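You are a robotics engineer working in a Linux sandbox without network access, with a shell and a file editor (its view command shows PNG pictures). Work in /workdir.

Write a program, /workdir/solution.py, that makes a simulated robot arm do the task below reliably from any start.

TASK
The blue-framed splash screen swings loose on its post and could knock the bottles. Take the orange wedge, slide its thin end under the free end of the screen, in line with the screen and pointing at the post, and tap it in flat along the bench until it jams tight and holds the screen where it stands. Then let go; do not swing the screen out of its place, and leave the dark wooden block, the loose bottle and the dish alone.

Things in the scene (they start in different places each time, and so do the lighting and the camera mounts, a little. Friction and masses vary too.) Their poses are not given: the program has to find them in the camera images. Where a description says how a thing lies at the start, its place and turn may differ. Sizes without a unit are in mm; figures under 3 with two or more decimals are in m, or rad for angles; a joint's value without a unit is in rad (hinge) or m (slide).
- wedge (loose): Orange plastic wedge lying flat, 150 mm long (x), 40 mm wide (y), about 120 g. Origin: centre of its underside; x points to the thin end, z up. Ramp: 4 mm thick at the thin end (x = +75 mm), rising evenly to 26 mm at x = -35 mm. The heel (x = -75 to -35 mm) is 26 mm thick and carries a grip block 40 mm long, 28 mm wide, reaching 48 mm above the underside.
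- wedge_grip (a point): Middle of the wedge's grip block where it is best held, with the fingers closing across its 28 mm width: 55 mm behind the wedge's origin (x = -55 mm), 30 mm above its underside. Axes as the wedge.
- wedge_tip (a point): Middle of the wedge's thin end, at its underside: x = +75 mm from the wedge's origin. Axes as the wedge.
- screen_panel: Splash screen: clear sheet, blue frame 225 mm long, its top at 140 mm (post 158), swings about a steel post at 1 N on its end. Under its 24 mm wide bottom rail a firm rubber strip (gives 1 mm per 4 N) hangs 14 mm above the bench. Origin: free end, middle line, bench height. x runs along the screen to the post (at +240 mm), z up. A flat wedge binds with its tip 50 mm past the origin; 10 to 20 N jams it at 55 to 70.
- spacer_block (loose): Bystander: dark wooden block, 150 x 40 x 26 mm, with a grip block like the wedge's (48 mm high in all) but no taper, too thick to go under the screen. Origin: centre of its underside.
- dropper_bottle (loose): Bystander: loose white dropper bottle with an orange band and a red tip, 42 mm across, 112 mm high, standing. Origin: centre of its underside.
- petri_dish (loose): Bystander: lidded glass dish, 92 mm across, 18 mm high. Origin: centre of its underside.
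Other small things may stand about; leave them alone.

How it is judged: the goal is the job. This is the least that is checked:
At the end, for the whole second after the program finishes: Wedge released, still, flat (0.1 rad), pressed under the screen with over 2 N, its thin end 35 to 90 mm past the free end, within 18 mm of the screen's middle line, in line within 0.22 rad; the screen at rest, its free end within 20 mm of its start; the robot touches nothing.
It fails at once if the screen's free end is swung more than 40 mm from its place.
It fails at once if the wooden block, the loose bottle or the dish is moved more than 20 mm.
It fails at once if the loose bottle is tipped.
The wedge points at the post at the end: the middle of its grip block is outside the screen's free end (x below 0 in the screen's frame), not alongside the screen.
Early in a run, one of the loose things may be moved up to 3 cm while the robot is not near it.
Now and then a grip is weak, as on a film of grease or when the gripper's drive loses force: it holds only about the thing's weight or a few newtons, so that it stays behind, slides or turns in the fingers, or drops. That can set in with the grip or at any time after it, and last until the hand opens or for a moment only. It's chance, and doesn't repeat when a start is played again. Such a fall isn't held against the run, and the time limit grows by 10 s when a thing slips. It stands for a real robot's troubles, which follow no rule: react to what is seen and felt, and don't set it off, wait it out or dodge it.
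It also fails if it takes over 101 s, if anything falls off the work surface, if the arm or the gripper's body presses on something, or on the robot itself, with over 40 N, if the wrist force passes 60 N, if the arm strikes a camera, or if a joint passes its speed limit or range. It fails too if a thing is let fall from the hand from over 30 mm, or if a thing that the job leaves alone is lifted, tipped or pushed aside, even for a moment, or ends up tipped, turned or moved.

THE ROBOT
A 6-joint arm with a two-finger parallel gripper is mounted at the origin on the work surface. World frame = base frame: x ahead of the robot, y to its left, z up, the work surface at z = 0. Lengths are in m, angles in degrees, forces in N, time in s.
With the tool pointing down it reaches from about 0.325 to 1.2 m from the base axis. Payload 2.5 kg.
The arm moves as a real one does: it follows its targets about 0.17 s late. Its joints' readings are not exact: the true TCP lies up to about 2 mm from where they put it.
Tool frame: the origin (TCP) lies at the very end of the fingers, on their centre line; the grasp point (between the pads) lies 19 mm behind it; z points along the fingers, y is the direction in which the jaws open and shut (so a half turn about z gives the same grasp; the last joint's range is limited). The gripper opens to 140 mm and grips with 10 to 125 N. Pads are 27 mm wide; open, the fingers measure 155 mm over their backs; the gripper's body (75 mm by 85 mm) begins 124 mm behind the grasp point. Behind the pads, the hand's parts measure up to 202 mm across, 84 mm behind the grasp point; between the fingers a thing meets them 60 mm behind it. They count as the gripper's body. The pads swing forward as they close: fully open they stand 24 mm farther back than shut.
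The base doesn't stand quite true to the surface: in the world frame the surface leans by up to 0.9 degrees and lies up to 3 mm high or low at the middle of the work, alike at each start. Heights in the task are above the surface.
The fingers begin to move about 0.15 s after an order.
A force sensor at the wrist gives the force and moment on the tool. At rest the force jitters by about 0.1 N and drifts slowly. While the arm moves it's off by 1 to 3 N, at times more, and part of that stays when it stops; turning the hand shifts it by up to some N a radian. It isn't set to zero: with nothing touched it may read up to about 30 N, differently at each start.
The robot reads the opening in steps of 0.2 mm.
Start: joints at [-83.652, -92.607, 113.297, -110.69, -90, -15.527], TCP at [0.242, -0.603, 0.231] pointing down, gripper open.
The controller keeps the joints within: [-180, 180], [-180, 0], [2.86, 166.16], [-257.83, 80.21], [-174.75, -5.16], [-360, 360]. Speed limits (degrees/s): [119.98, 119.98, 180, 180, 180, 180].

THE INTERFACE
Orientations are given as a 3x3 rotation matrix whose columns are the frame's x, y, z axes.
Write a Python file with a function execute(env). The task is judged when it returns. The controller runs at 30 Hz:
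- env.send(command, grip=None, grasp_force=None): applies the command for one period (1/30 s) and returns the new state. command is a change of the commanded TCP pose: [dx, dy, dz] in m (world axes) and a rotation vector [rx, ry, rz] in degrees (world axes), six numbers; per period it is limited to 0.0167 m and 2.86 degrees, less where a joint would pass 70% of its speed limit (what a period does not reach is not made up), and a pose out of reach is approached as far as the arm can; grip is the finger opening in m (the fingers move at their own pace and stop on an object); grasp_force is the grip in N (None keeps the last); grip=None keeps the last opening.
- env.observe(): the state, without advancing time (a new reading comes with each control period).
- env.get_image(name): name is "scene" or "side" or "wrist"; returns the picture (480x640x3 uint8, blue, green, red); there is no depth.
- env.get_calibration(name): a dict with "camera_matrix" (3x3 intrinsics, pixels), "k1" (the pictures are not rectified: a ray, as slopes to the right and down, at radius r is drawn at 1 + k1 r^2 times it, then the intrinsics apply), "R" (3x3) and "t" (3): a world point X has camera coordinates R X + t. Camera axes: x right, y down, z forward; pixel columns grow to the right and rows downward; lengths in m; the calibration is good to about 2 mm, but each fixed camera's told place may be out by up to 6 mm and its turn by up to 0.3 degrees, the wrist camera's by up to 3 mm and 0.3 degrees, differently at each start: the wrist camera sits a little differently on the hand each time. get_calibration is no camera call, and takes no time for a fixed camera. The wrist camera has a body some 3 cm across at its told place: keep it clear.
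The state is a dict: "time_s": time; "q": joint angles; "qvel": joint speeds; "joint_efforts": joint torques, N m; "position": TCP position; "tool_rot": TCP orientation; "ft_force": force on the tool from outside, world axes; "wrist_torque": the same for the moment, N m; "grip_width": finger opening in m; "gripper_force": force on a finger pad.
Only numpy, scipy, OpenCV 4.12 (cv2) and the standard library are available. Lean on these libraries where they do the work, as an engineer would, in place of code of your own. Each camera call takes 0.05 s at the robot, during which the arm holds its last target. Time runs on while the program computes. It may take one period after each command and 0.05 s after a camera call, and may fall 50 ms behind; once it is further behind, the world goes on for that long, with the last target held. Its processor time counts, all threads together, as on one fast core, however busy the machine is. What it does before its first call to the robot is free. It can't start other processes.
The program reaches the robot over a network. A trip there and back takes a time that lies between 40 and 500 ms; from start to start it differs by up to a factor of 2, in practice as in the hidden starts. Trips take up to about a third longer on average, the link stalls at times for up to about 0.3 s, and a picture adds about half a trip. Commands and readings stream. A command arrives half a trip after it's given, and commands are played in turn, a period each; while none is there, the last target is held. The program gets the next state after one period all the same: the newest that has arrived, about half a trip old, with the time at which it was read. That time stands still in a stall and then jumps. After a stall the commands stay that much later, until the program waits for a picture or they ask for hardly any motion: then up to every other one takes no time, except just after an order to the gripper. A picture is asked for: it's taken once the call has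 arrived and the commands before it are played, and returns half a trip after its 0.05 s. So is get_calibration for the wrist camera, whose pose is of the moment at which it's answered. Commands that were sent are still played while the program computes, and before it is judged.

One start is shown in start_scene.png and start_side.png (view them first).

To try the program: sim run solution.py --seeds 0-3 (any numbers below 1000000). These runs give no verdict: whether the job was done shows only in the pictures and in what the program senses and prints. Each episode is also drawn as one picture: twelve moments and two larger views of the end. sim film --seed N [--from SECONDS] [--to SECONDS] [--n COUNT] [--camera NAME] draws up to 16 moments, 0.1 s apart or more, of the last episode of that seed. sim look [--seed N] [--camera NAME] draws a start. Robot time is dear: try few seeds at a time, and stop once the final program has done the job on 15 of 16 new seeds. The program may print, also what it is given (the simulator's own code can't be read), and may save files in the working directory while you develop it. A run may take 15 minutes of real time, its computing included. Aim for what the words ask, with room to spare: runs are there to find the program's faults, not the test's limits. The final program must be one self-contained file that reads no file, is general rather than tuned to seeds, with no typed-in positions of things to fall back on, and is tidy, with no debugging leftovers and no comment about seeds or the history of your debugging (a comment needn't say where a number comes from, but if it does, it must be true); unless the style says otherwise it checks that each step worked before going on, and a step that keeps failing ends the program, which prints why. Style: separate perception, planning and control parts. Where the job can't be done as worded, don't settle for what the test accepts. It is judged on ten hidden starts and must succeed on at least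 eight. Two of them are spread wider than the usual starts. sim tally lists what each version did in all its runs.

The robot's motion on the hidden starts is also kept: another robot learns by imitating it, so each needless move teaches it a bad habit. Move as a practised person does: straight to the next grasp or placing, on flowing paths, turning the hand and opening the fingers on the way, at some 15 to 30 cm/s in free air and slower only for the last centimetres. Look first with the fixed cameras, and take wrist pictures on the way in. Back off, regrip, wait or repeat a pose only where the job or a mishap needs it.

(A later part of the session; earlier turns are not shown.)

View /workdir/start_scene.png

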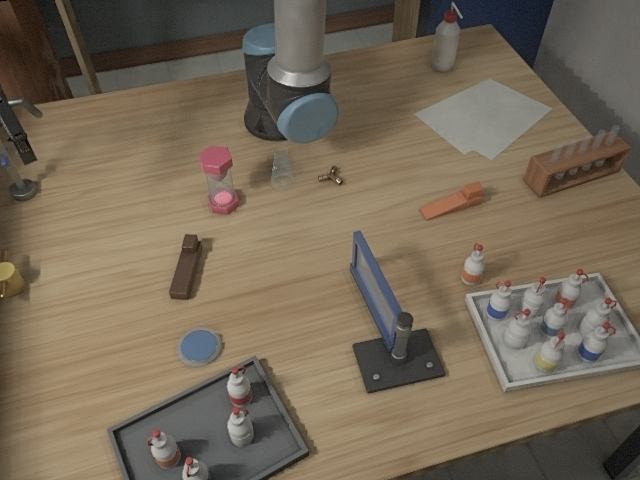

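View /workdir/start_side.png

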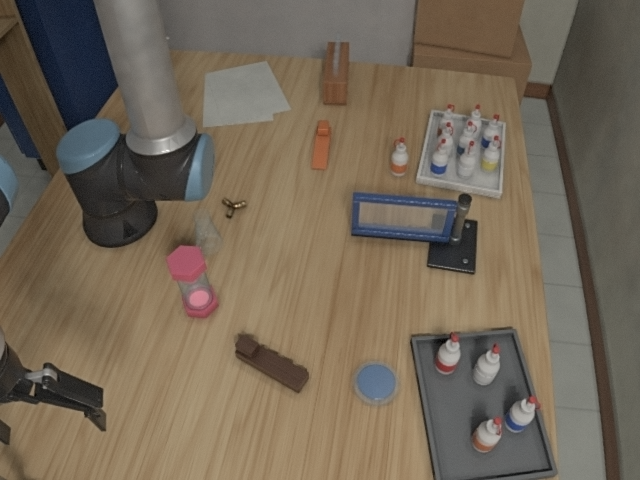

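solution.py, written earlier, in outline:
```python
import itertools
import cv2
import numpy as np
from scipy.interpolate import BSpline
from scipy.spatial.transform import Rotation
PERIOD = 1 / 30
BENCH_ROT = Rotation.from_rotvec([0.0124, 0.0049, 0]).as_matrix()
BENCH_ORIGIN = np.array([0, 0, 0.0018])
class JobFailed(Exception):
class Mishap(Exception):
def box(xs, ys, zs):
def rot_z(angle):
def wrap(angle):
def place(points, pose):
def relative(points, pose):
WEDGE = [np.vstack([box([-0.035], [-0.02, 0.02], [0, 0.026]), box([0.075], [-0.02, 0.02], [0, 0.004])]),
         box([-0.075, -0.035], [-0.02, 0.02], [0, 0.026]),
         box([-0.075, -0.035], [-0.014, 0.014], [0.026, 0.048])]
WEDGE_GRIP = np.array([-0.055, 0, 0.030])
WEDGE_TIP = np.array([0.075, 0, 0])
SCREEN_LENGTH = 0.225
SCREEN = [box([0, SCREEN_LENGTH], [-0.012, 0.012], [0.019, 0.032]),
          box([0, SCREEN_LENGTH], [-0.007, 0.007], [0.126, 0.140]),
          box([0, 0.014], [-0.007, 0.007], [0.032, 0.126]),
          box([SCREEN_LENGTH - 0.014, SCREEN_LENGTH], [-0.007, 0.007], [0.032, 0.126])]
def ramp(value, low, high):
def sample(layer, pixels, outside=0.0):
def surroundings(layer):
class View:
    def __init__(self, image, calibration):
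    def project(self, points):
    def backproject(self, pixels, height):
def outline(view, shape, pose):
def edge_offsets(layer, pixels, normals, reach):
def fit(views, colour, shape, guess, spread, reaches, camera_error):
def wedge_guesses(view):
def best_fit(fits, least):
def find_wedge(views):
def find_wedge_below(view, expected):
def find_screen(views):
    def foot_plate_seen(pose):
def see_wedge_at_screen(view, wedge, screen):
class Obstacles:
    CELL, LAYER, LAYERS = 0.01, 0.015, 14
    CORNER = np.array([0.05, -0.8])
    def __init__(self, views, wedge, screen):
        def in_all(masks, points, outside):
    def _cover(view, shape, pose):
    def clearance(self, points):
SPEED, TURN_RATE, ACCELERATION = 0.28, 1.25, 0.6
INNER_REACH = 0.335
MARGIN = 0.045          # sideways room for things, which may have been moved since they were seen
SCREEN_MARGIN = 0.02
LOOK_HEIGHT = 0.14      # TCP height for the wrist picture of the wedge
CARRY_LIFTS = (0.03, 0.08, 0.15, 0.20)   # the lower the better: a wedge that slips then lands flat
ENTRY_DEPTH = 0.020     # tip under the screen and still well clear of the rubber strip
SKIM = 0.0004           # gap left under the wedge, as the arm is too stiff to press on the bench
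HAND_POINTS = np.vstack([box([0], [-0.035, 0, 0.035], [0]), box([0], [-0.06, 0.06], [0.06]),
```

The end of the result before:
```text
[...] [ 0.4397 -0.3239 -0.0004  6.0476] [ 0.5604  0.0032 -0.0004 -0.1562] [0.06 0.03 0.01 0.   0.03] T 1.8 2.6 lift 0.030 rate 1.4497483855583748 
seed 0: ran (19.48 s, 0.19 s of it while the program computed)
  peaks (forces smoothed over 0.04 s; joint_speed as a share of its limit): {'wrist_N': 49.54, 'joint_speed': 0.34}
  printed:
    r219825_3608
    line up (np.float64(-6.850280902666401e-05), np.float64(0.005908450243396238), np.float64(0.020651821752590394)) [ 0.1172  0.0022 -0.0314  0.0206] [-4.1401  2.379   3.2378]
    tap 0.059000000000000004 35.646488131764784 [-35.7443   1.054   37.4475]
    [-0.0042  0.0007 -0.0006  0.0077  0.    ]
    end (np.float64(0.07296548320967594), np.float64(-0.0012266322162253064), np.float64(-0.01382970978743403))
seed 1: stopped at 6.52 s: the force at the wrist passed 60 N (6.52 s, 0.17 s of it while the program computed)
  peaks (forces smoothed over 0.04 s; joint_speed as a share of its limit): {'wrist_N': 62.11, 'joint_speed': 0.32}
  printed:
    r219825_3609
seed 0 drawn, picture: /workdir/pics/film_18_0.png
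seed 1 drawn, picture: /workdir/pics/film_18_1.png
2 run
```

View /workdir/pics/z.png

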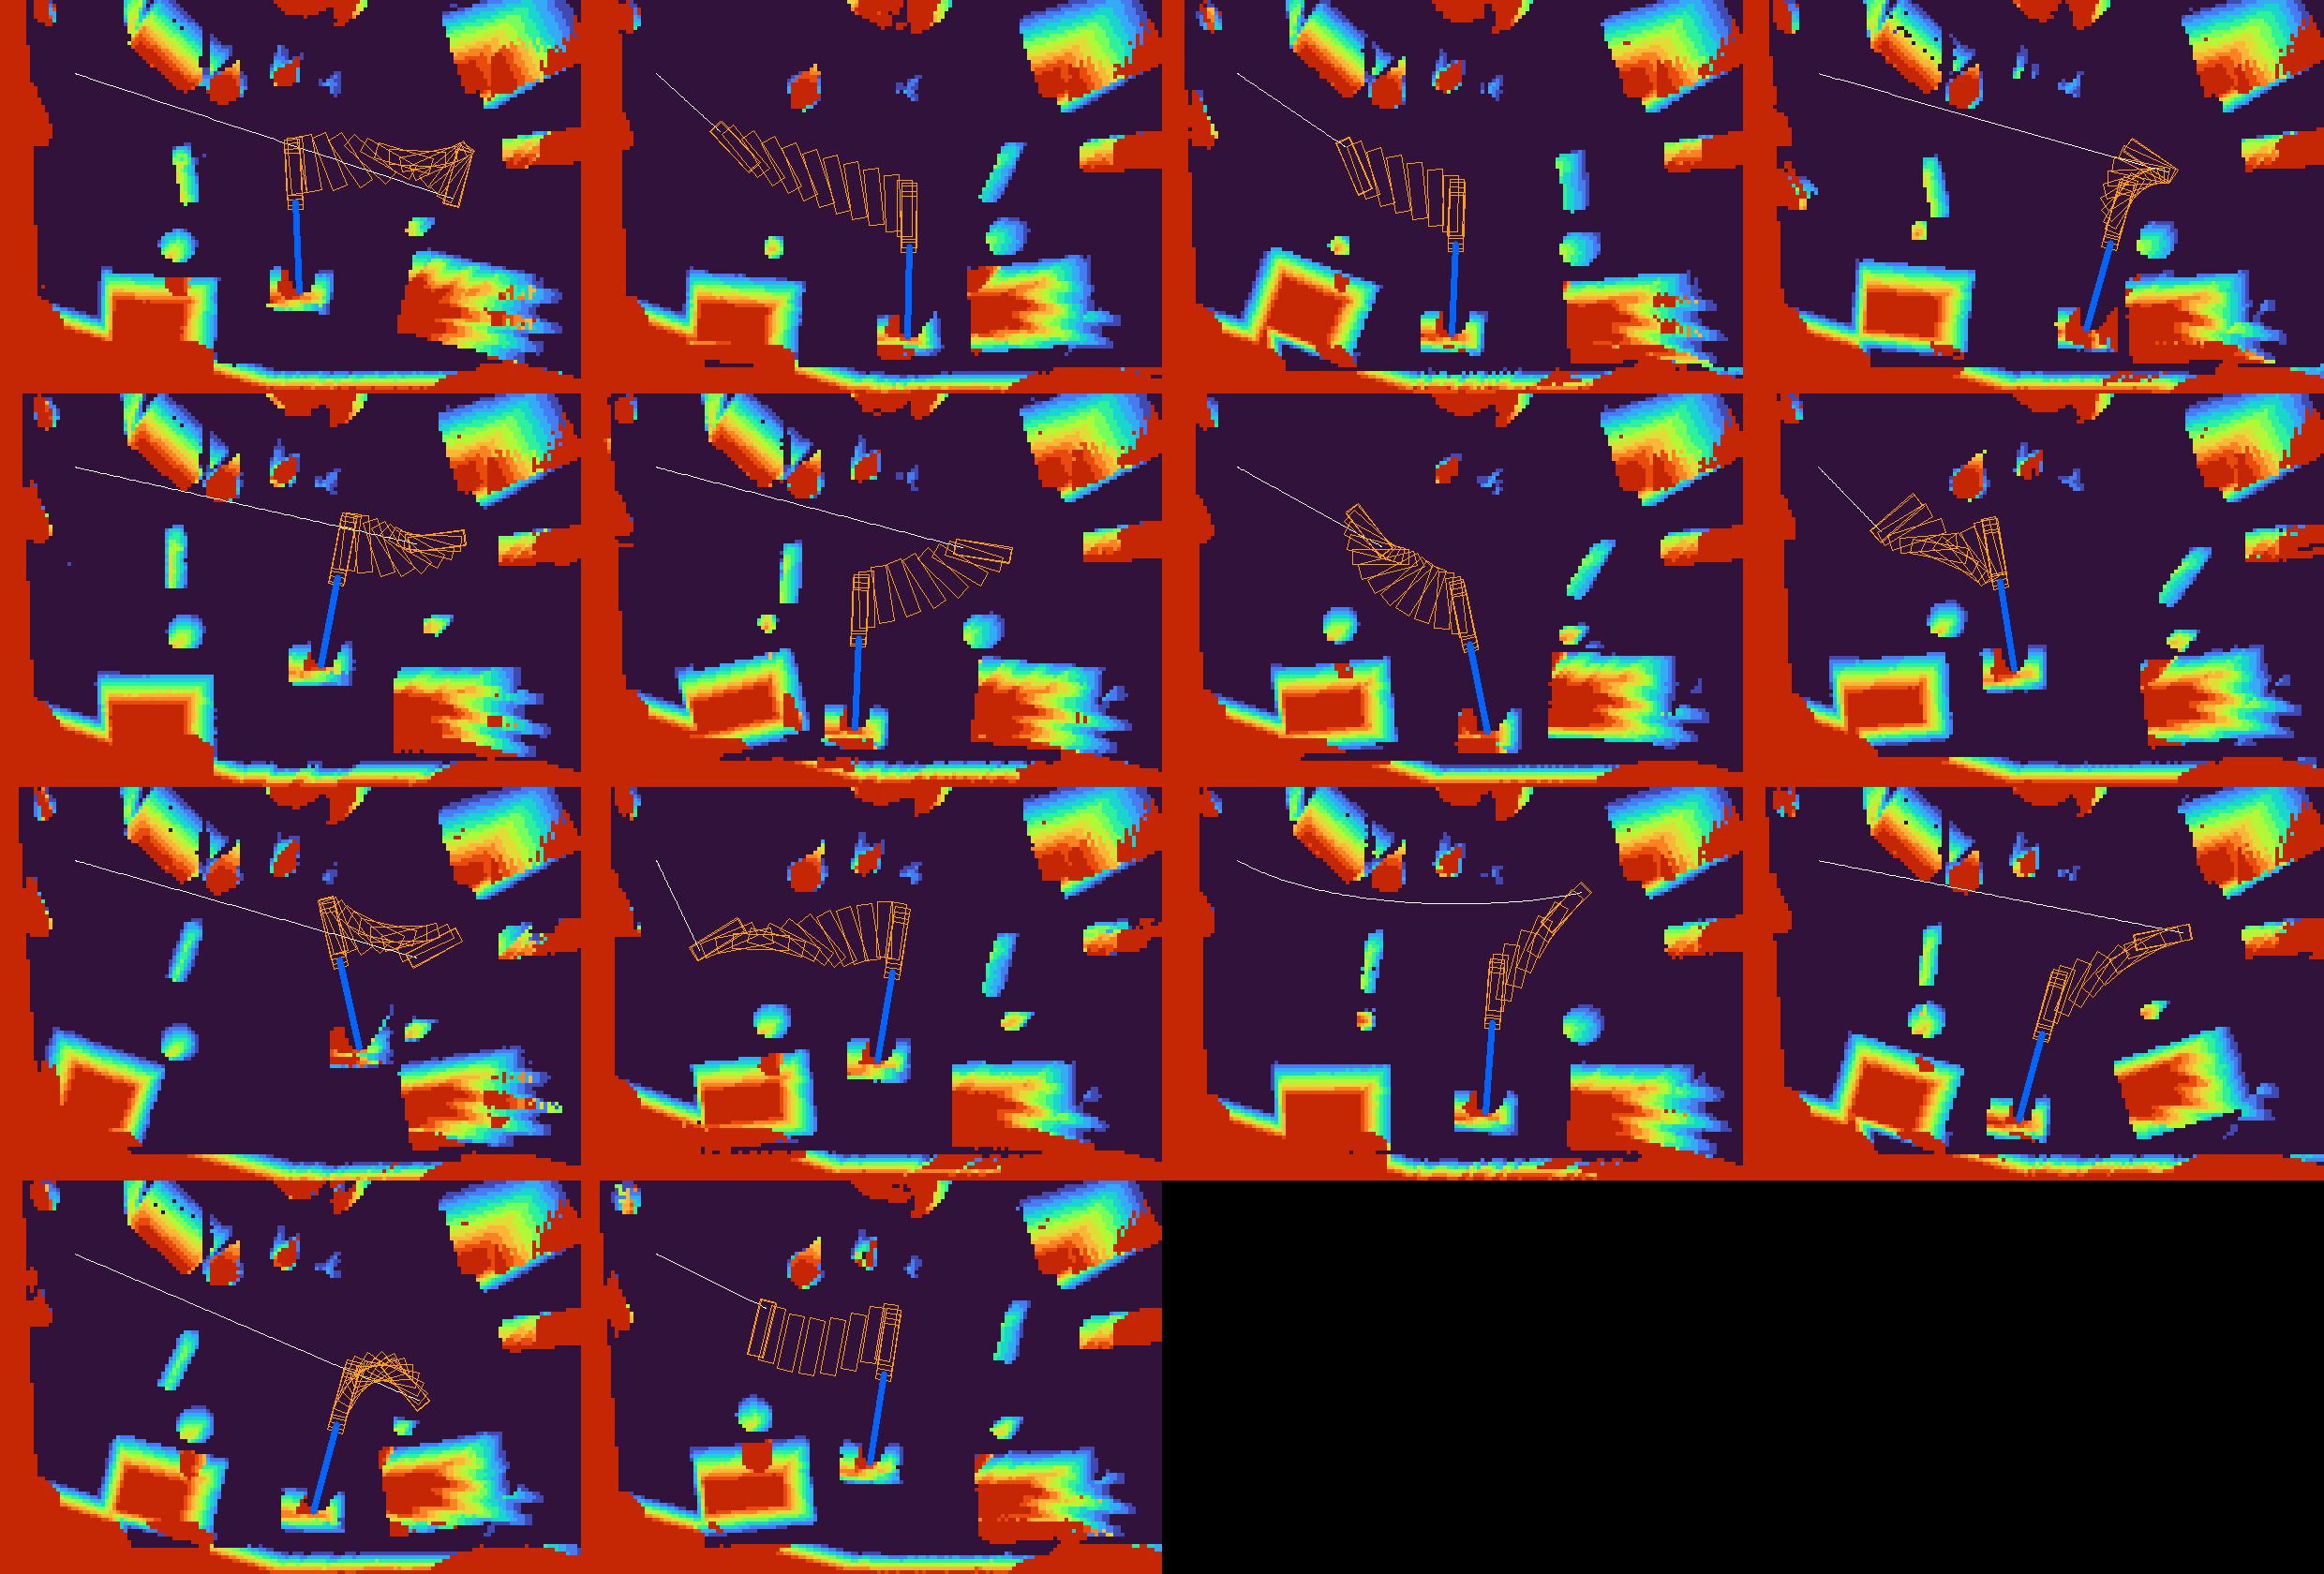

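```bash
cd /workdir; ls data/*.log; cat > lg.py <<'E'
import pickle,sys,numpy as np,cv2,glob
from solution import *
np.set_printoptions(precision=1,suppress=True,linewidth=200)
L=pickle.load(open(glob.glob('data/*%s*.log'%sys.argv[1])[0],'rb'));t0,t1,k=float(sys.argv[2]),float(sys.argv[3]),int(sys.argv[4])
s0=L[0][3];f0=s0['ft_force'];m0=s0['wrist_torque'];p=s0['position'].copy();ims=[]
for i,e in enumerate(L):
    s=e[-1]
    if e[0]=='s': p+=e[1][:3]
    if e[0]=='i' and e[1]=='wrist': ims.append(e[2])
    if t0<s['time_s']<t1 and (e[0]!='s' or i%k==0):
        print('%.2f'%s['time_s'],e[0],(p-BENCH_ORIGIN)@BENCH_ROT*1e3,(s['position']-BENCH_ORIGIN)@BENCH_ROT*1e3,s['ft_force']-f0,np.round(s['wrist_torque']-m0,2).tolist(),'w %.1f g %.1f'%(s['grip_width']*1e3,s['gripper_force']),e[2:4] if e[0]=='s' else e[1])
if ims: cv2.imwrite('pics/w.png',np.hstack(ims))
E
python3 lg.py 3608 6 20 4
```

View /workdir/pics/w.png

View /workdir/pics/film_18_1.png

```text
data/r219825_3608.log
data/r219825_3609.log
data/touch.log
6.04 s [574.4 401.7 140. ] [548.1 320.9 144.2] [ 1.5 -4.2  0.6] [-0.07, -0.22, -0.08] w 56.1 g 0.0 (0.056, None)
6.13 s [575.2 404.2 140. ] [555.1 342.3 142.7] [-0.3 -3.7  0.1] [-0.01, -0.25, -0.07] w 56.1 g 0.0 (0.056, None)
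6.32 s [575.2 404.2 140. ] [566.7 377.7 140.8] [-0.2 -3.9  0.8] [0.09, -0.26, -0.06] w 56.1 g 0.0 (None, None)
6.97 i [575.2 404.2 140. ] [575.2 404.2 140. ] [ 0.8 -3.5 -0.1] [-0.01, -0.21, -0.06] w 56.1 g 0.0 wrist
7.09 s [576.2 402.1 137.7] [575.2 404.2 140. ] [ 0.8 -3.4 -0.1] [-0.01, -0.21, -0.05] w 56.1 g 0.0 (None, None)
7.22 s [580.  394.2 127.8] [575.2 404.2 140. ] [ 0.8 -3.5 -0. ] [-0.01, -0.21, -0.06] w 56.1 g 0.0 (None, None)
7.36 s [584.5 384.8 106.4] [575.2 404.2 140. ] [ 0.9 -3.5 -0. ] [-0.01, -0.21, -0.06] w 56.1 g 0.0 (None, None)
7.49 s [585.4 383.   75.6] [575.8 403.1 138.8] [ 0.9 -3.3  0.5] [-0.01, -0.22, -0.06] w 56.1 g 0.0 (None, None)
7.62 s [585.4 383.   52.5] [577.7 399.4 134.5] [ 0.6 -3.1  0.4] [0.04, -0.18, -0.06] w 56.1 g 0.0 (None, None)
7.74 s [585.4 383.   39.6] [581.3 392.2 122.8] [ 0.5 -3.2  1.1] [-0.04, -0.2, -0.06] w 56.1 g 0.0 (None, None)
7.90 s [585.4 383.   31.5] [585.  385.1  94.4] [ 1.2 -2.9  1. ] [-0.07, -0.25, -0.06] w 56.1 g 0.0 (None, None)
8.02 s [585.4 383.   30. ] [585.3 383.5  71.8] [ 0.5 -4.4 -0.9] [-0.04, -0.22, -0.05] w 56.1 g 0.0 (0.0, 15)
8.16 s [585.4 383.   30. ] [585.3 383.1  51.6] [ 0.2 -3.7 -0.7] [-0.02, -0.21, -0.05] w 56.1 g 0.0 (None, None)
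8.28 s [585.4 383.   30. ] [585.3 383.   40.5] [ 1.2 -3.5 -0.5] [-0.02, -0.22, -0.06] w 56.1 g 0.0 (None, None)
8.43 s [585.4 383.   30. ] [585.2 382.9  32.4] [ 0.8 -3.7 -0.2] [-0.03, -0.21, -0.06] w 56.1 g 0.0 (None, None)
8.57 s [585.4 383.   30. ] [585.3 383.   30.4] [ 1.1 -3.5 -0.3] [-0.02, -0.22, -0.05] w 39.8 g 0.0 (None, None)
8.70 s [585.4 382.9  30.7] [585.6 383.1  30.3] [-0.5 -4.3  4.9] [-0.25, 0.29, -0.04] w 27.3 g 15.1 (None, None)
8.82 s [584.  381.8  37.7] [585.6 383.   30.3] [-1.  -4.5  5.6] [-0.34, 0.45, -0.04] w 27.3 g 15.1 (None, None)
8.95 s [577.4 375.9  47.2] [585.6 383.1  30.3] [-0.9 -4.4  5.7] [-0.32, 0.41, -0.05] w 27.3 g 15.1 (None, None)
9.09 s [566.  365.3  53.5] [585.6 383.   30.4] [ 1.3 -3.5  0.1] [0.03, -0.36, -0.06] w 27.3 g 14.6 (None, None)
9.22 s [551.7 351.1  57.3] [584.9 382.6  32.5] [ 0.9 -3.5 -2.6] [0.01, -0.28, -0.05] w 27.3 g 14.6 (None, None)
9.35 s [537.3 335.9  59. ] [582.4 380.4  39.3] [ 1.7 -3.2 -1.7] [0.04, -0.34, -0.05] w 27.3 g 14.6 (None, None)
9.45 s [523.5 320.   59.8] [577.6 376.   45.5] [ 1.5 -3.1 -0.5] [0.03, -0.34, -0.06] w 27.3 g 14.6 (None, None)
9.62 s [510.2 303.4  60. ] [564.  363.1  53.4] [ 2.5 -3.5 -0.4] [-0.0, -0.3, -0.07] w 27.3 g 14.6 (None, None)
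9.70 s [497.5 285.8  60. ] [555.5 354.7  56. ] [ 0.8 -3.3 -1.5] [-0.05, -0.26, -0.07] w 27.3 g 14.6 (None, None)
9.89 s [485.6 267.   60. ] [535.3 333.2  59. ] [-1.2 -3.7 -1.9] [-0.1, -0.25, -0.09] w 27.3 g 14.6 (None, None)
10.02 s [474.6 247.1  60. ] [522.4 318.2  59.7] [-0.8 -2.6 -2.8] [-0.11, -0.23, -0.09] w 27.3 g 14.6 (None, None)
10.15 s [464.6 225.9  59.9] [509.2 301.4  60. ] [-0.8 -2.4 -2.5] [-0.13, -0.22, -0.11] w 27.3 g 14.6 (None, None)
10.30 s [455.4 203.4  59.8] [495.1 281.3  60.1] [-1.  -4.5 -0.8] [-0.15, -0.2, -0.12] w 27.3 g 14.6 (None, None)
10.43 s [447.4 179.7  59.6] [483.5 262.2  60.1] [-0.9 -3.1 -1. ] [-0.17, -0.19, -0.12] w 27.3 g 14.6 (None, None)
10.54 s [440.5 154.5  59.3] [474.6 245.9  60. ] [-0.2 -4.3 -0.7] [-0.18, -0.17, -0.12] w 27.3 g 14.6 (None, None)
10.70 s [434.9 127.8  58.8] [462.9 220.6  60. ] [-0.6 -4.3  0.2] [-0.19, -0.14, -0.12] w 27.3 g 14.6 (None, None)
10.82 s [430.7  99.6  58.2] [454.5 199.2  59.8] [-2.5 -4.7 -1.9] [-0.2, -0.12, -0.13] w 27.3 g 14.6 (None, None)
10.93 s [428.   70.   57.1] [448.5 181.4  59.6] [-1.7 -4.3 -1.8] [-0.2, -0.1, -0.12] w 27.3 g 14.6 (None, None)
11.10 s [427.   39.4  55.2] [439.7 148.2  59.2] [-2.5 -3.7 -2. ] [-0.18, -0.07, -0.12] w 27.3 g 14.6 (None, None)
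11.18 s [427.8  10.5  51.7] [436.3 131.5  58.9] [-3.8 -1.5 -2.5] [-0.21, -0.05, -0.11] w 27.3 g 14.6 (None, None)
11.36 s [430.1 -10.   46.6] [430.9  94.6  58. ] [-3.  -2.9 -1.1] [-0.19, -0.03, -0.11] w 27.3 g 14.6 (None, None)
11.46 s [433.1 -20.8  40.8] [429.   72.5  57.1] [-2.2 -2.4 -2.5] [-0.19, 0.0, -0.1] w 27.3 g 14.6 (None, None)
11.62 s [436.4 -24.7  34.2] [427.9  36.8  54.5] [-3.3 -2.8 -0.9] [-0.25, 0.01, -0.1] w 27.3 g 14.6 (None, None)
11.76 s [443.1 -24.5  31.9] [428.8   8.6  50.6] [-2.2 -2.9 -0.7] [-0.31, 0.02, -0.08] w 27.3 g 14.6 (None, None)
11.86 s [452.4 -24.   31. ] [430.4  -6.1  46.8] [-3.5 -3.  -0.9] [-0.33, 0.02, -0.09] w 27.3 g 14.6 (None, None)
12.03 s [461.7 -23.5  30.6] [433.8 -20.   39.5] [-2.3 -2.2 -1.7] [-0.29, 0.01, -0.07] w 27.3 g 14.6 (None, None)
12.17 s [470.8 -23.1  30.4] [438.  -23.5  34.2] [-2.8 -1.4 -2.2] [-0.22, 0.08, -0.09] w 27.3 g 14.6 (None, None)
12.29 s [474.7 -22.9  30.4] [444.9 -24.   32. ] [-2.5 -0.8 -1.7] [-0.17, 0.04, -0.08] w 27.3 g 14.6 (None, None)
12.42 s [474.8 -22.9  30.4] [453.2 -23.9  31.1] [-3.1 -0.2 -1.5] [-0.16, 0.03, -0.08] w 27.3 g 14.6 (None, None)
12.54 s [474.8 -22.9  30.4] [461.8 -23.5  30.6] [-2.4 -0.3 -0.8] [-0.17, 0.0, -0.08] w 27.3 g 14.6 (None, None)
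13.03 i [474.8 -22.9  30.4] [474.9 -23.   30.5] [-3.4 -1.2  3.2] [-0.1, 0.33, -0.06] w 27.3 g 15.0 wrist
13.17 s [475.7 -23.   30.7] [474.9 -22.9  30.5] [-3.4 -1.1  3.2] [-0.11, 0.33, -0.06] w 27.3 g 15.0 (0.0, 60)
13.28 s [480.9 -24.   30.7] [475.  -23.   30.5] [-3.5 -1.2  3.2] [-0.11, 0.38, -0.06] w 27.3 g 15.0 (0.0, 60)
13.43 s [487.5 -24.8  30.7] [475.4 -23.1  30.9] [-2.3 -1.7  4.6] [-0.22, -0.1, -0.1] w 25.0 g 59.2 (0.0, 60)
13.54 s [494.1 -25.2  30.7] [475.4 -23.1  30.8] [-4.5 -1.   5.4] [-0.09, 0.63, -0.05] w 25.0 g 59.2 (0.0, 60)
13.71 s [500.8 -25.1  30.7] [479.3 -23.7  30.8] [-4.  -0.8  3.2] [0.01, 0.41, -0.05] w 25.0 g 59.0 (0.0, 60)
13.82 s [507.5 -24.8  30.7] [484.3 -24.4  30.8] [-4.  -1.1  2.3] [-0.05, 0.33, -0.06] w 25.0 g 58.9 (0.0, 60)
13.97 s [514.1 -24.5  30.7] [491.1 -25.   30.8] [-3.9 -1.   2.9] [-0.08, 0.31, -0.05] w 25.0 g 58.9 (0.0, 60)
14.09 s [520.8 -24.1  30.7] [496.9 -25.2  30.8] [-3.9 -0.8  3. ] [-0.1, 0.34, -0.05] w 25.0 g 58.9 (0.0, 60)
14.20 s [527.4 -23.8  30.7] [501.8 -25.1  30.8] [-3.3 -0.9  2.3] [-0.1, 0.31, -0.06] w 25.0 g 58.9 (0.0, 60)
14.32 s [530.9 -23.6  30.7] [507.3 -24.9  30.8] [-3.4 -0.9  2.3] [-0.1, 0.29, -0.06] w 25.0 g 58.9 (0.0, 60)
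14.48 s [532.4 -23.6  30.7] [515.1 -24.5  30.8] [-10.7  -1.4  10.5] [-0.08, 2.84, -0.02] w 25.0 g 59.7 (0.0, 60)
14.62 s [534.1 -23.5  30.7] [521.5 -24.2  30.8] [-17.4  -2.3  17.9] [-0.04, 5.17, 0.0] w 25.0 g 60.4 (0.0, 60)
14.77 s [534.1 -23.5  30.7] [527.2 -24.   30.7] [-22.9  -2.2  24.9] [-0.01, 7.18, 0.02] w 25.0 g 61.0 (None, None)
14.90 s [534.1 -23.5  30.7] [530.1 -23.8  30.7] [-26.9  -2.9  28.3] [-0.06, 8.4, 0.02] w 25.0 g 61.3 (None, None)
14.99 s [534.1 -23.5  30.7] [531.8 -23.7  30.7] [-28.3  -2.7  30.1] [-0.04, 8.98, 0.03] w 25.0 g 61.5 (None, None)
15.18 s [534.1 -23.5  30.7] [532.8 -23.7  30.7] [-33.2  -2.8  35.9] [-0.04, 10.67, 0.05] w 25.0 g 62.0 (None, None)
15.30 s [534.1 -23.5  30.7] [532.8 -23.7  30.7] [-34.4  -3.   37.1] [-0.04, 11.11, 0.06] w 25.0 g 62.1 (None, None)
15.43 s [534.1 -23.5  30.7] [532.8 -23.7  30.7] [-34.8  -3.   37.4] [-0.04, 11.21, 0.05] w 25.0 g 62.2 (None, None)
15.54 s [534.1 -23.5  30.7] [532.8 -23.7  30.7] [-34.8  -3.   37.5] [-0.04, 11.23, 0.05] w 25.0 g 62.2 (None, None)
15.70 s [534.1 -23.5  30.7] [532.8 -23.7  30.7] [-34.9  -3.   37.5] [-0.05, 11.24, 0.05] w 25.0 g 62.2 (None, None)
15.83 s [534.1 -23.5  30.7] [532.8 -23.7  30.7] [-34.8  -2.9  37.5] [-0.05, 11.23, 0.06] w 25.0 g 62.2 (None, None)
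15.97 s [534.1 -23.5  30.7] [532.8 -23.7  30.7] [-34.8  -3.   37.5] [-0.06, 11.24, 0.06] w 25.0 g 62.2 (None, None)
16.07 s [534.1 -23.5  30.7] [532.8 -23.7  30.7] [-34.7  -3.1  37.4] [-0.05, 11.23, 0.06] w 25.0 g 62.2 (None, None)
16.21 s [534.1 -23.5  30.7] [532.9 -23.7  30.7] [-34.9  -3.   37.4] [-0.05, 11.24, 0.06] w 25.0 g 62.2 (None, None)
16.38 s [534.1 -23.5  30.7] [533.1 -23.5  30.5] [-2.8 -1.5  0.1] [-0.17, -0.0, -0.07] w 33.0 g 0.0 (None, None)
16.49 s [534.  -23.5  32.7] [534.1 -23.5  30.7] [-2.2 -1.  -0. ] [-0.17, -0.02, -0.07] w 55.6 g 0.0 (None, None)
16.59 s [533.8 -23.5  42.9] [534.1 -23.5  30.7] [-2.3 -1.  -0.1] [-0.15, -0.02, -0.07] w 56.1 g 0.0 (None, None)
16.77 s [532.6 -23.5  64.2] [534.1 -23.5  30.7] [-2.3 -1.  -0.1] [-0.17, -0.03, -0.08] w 56.1 g 0.0 (None, None)
16.89 s [528.9 -23.6  94.7] [534.  -23.5  30.9] [-2.  -1.1 -0.3] [-0.16, -0.02, -0.09] w 56.1 g 0.0 (None, None)
17.03 s [524.  -23.8 120.2] [533.8 -23.5  34.7] [-2.5 -1.1 -0.1] [-0.16, -0.02, -0.07] w 56.1 g 0.0 (None, None)
17.18 s [520.4 -23.9 135.1] [533.3 -23.4  47.8] [-2.2 -0.7 -0.5] [-0.17, -0.03, -0.08] w 56.1 g 0.0 (None, None)
17.31 s [519.1 -23.9 139.8] [531.7 -23.6  70.5] [-3.1 -1.  -1. ] [-0.16, -0.06, -0.08] w 56.1 g 0.0 (None, None)
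17.43 s [519.1 -23.9 140. ] [528.8 -23.8  95.1] [-2.8 -0.6 -0.9] [-0.17, -0.05, -0.08] w 56.1 g 0.0 (None, None)
17.57 s [519.1 -23.9 140. ] [524.1 -24.  121.1] [-2.7 -0.  -0.1] [-0.16, 0.01, -0.08] w 56.1 g 0.0 (None, None)
18.03 i [519.1 -23.9 140. ] [519.1 -23.9 139.9] [-2.2 -0.9  0.1] [-0.16, -0.01, -0.08] w 56.1 g 0.0 wrist
```

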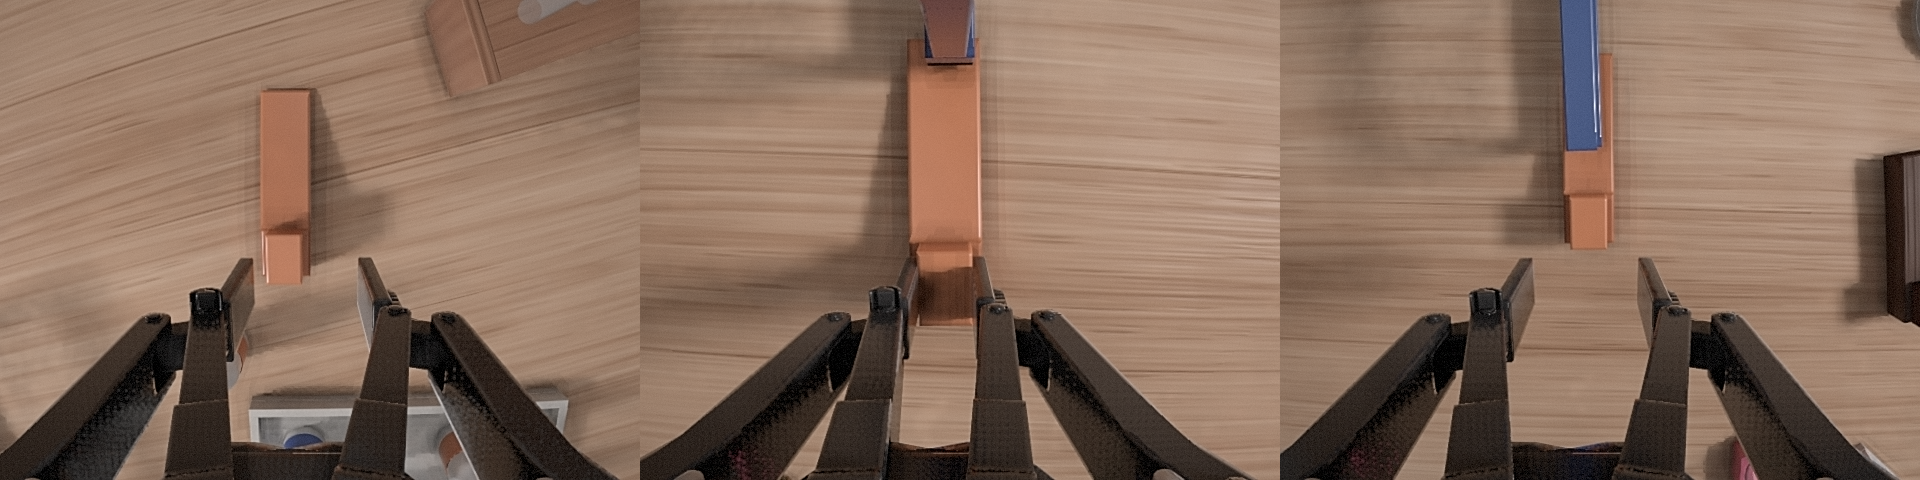

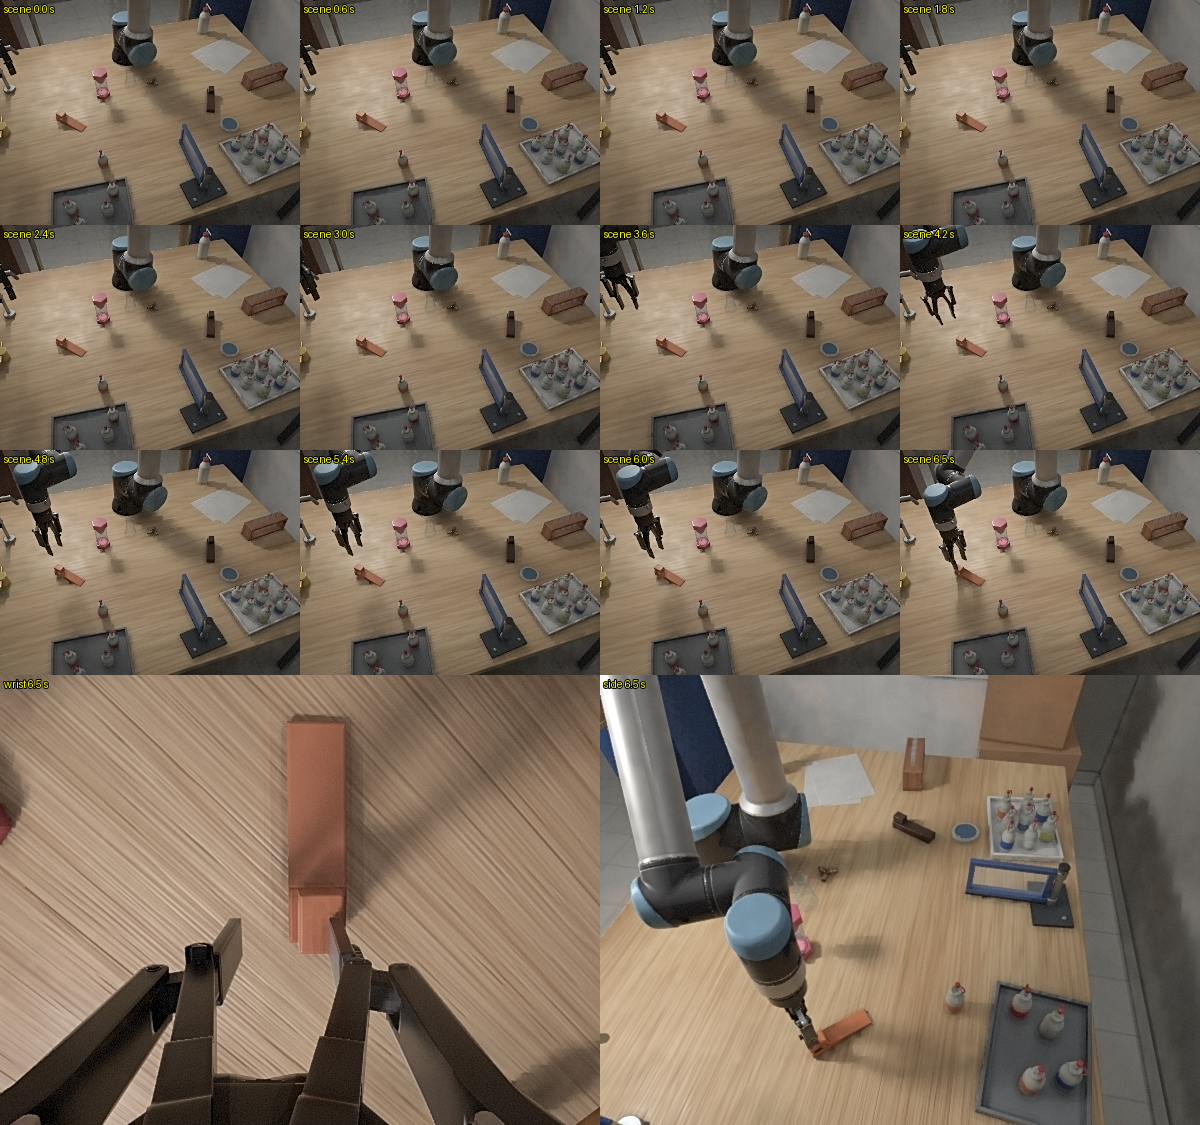

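```bash
cd /workdir; python3 lg.py 3609 4 20 3; cat > rp.py <<'E'
import pickle,sys,numpy as np,cv2,glob
import solution as S
from solution import *
np.set_printoptions(precision=4,suppress=True,linewidth=200)
def load(tag):
    L=pickle.load(open(glob.glob('data/*%s*.log'%tag)[0],'rb'))
    lens,s0=L[0][2],L[0][3];cr=lens['R']@s0['tool_rot'];cs=lens['R']@s0['position']+lens['t']
    cal={e[1]:e[2] for e in L if e[0]=='c'};out=[]
    for e in L:
        if e[0]=='i':
            s=e[3];c=cal[e[1]]
            if e[1]=='wrist':
                R=cr@s['tool_rot'].T;c={**lens,'R':R,'t':cs-R@s['position']}
            v=View(e[2],c);v.im=e[2];v.name=e[1];v.state=s
            x=BENCH_ROT.T@s['tool_rot'][:,0];v.hand=np.r_[(s['position']-BENCH_ORIGIN)@BENCH_ROT,np.arctan2(x[1],x[0])]
            out.append(v)
    return out
def draw(v,items,layer=None):
    im=v.im if layer is None else cv2.cvtColor(np.uint8(layer*255),cv2.COLOR_GRAY2BGR)
    im=cv2.resize(im[:340,230:390],None,fx=3,fy=3,interpolation=cv2.INTER_CUBIC)
    for M,p in items:
        if p is not None:
            for q in outline(v,M,p)[1]: cv2.circle(im,tuple(np.round((q-[230,0])*3+1).astype(int)),1,(0,255,0),-1)
    return im
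if __name__=='__main__':
    T=[]
    V=load('3609');w=find_wedge(V[:2]);w2=find_wedge_below(V[2],w);print(w,w2)
    T+=[draw(V[2],[(WEDGE,w2)]),draw(V[2],[],V[2].orange)]
    V=load('3608');s=find_screen(V[:2]);v=V[3]
    w=np.r_[v.hand[:2]+rot_z(v.hand[3])[:2,0]*.055,0,v.hand[3],0]
    T+=[draw(v,[(WEDGE,w),(SCREEN,s)]),draw(v,[],v.orange),draw(v,[],v.blue)]
    cv2.imwrite('pics/z.png',np.hstack(T))
E
python3 rp.py
```

View /workdir/pics/z.png

```text
4.03 s [ 396.4 -433.9  140. ] [ 353.9 -479.7  164.8] [ 0.2  2.9 -0.7] [-0.08, 0.05, -0.1] w 56.1 g 0.0 (0.056, None)
4.13 s [ 396.7 -433.6  140. ] [ 362.6 -470.4  158. ] [0.5 2.4 0.3] [-0.1, 0.04, -0.1] w 56.1 g 0.0 (0.056, None)
4.17 s [ 396.7 -433.6  140. ] [ 365.6 -467.1  155.8] [0.1 2.  0. ] [-0.09, 0.03, -0.1] w 56.1 g 0.0 (None, None)
4.27 s [ 396.7 -433.6  140. ] [ 374.7 -457.4  149.5] [1.6 1.8 0. ] [-0.05, 0.01, -0.09] w 56.1 g 0.0 (None, None)
5.08 i [ 396.7 -433.6  140. ] [ 396.7 -433.6  140. ] [-0.1  2.4  0.2] [-0.1, 0.02, -0.09] w 56.1 g 0.0 wrist
5.11 s [ 396.7 -433.6  139.8] [ 396.7 -433.6  140. ] [0.  2.3 0.2] [-0.09, 0.03, -0.1] w 56.1 g 0.0 (None, None)
5.21 s [ 396.3 -433.4  136.8] [ 396.7 -433.6  140. ] [-0.   2.3  0.2] [-0.1, 0.02, -0.1] w 56.1 g 0.0 (None, None)
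5.31 s [ 395.3 -432.9  127.9] [ 396.7 -433.6  140. ] [-0.1  2.4  0.2] [-0.11, 0.02, -0.09] w 56.1 g 0.0 (None, None)
5.41 s [ 394.1 -432.4  112.9] [ 396.7 -433.6  140. ] [-0.   2.3  0.2] [-0.1, 0.02, -0.1] w 56.1 g 0.0 (None, None)
5.50 s [ 393.6 -432.2   92. ] [ 396.7 -433.6  139.9] [-0.   2.3  0.2] [-0.1, 0.02, -0.09] w 56.1 g 0.0 (None, None)
5.60 s [ 393.6 -432.2   69.9] [ 396.7 -433.6  140. ] [-0.1  2.4  0.2] [-0.1, 0.02, -0.1] w 56.1 g 0.0 (None, None)
5.70 s [ 393.6 -432.2   53.2] [ 396.6 -433.6  139.5] [-0.1  2.3  0.3] [-0.09, 0.03, -0.1] w 56.1 g 0.0 (None, None)
5.77 s [ 393.6 -432.2   42.5] [ 396.5 -433.6  138.2] [-0.   2.5  0.7] [-0.1, 0.0, -0.1] w 56.1 g 0.0 (None, None)
5.90 s [ 393.6 -432.2   35.4] [ 395.6 -433.3  129.8] [-0.5  2.6  0.1] [-0.11, 0.01, -0.1] w 56.1 g 0.0 (None, None)
6.00 s [ 393.6 -432.2   30.7] [ 394.8 -432.9  121. ] [-0.8  1.6  1.6] [-0.09, 0.03, -0.09] w 56.1 g 0.0 (None, None)
6.11 s [ 393.6 -432.2   30. ] [ 394.3 -432.9  105.8] [-0.2  3.4  1.2] [-0.1, 0.03, -0.1] w 56.1 g 0.0 (None, None)
6.21 s [ 393.6 -432.2   30. ] [ 394.  -432.7   86.3] [-0.3  2.9  0.5] [-0.1, 0.02, -0.1] w 56.1 g 0.0 (None, None)
[ 0.4365 -0.3956 -0.0003  0.7627 -0.    ] [ 0.433  -0.3939  0.0017  0.7714 -0.    ]
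```

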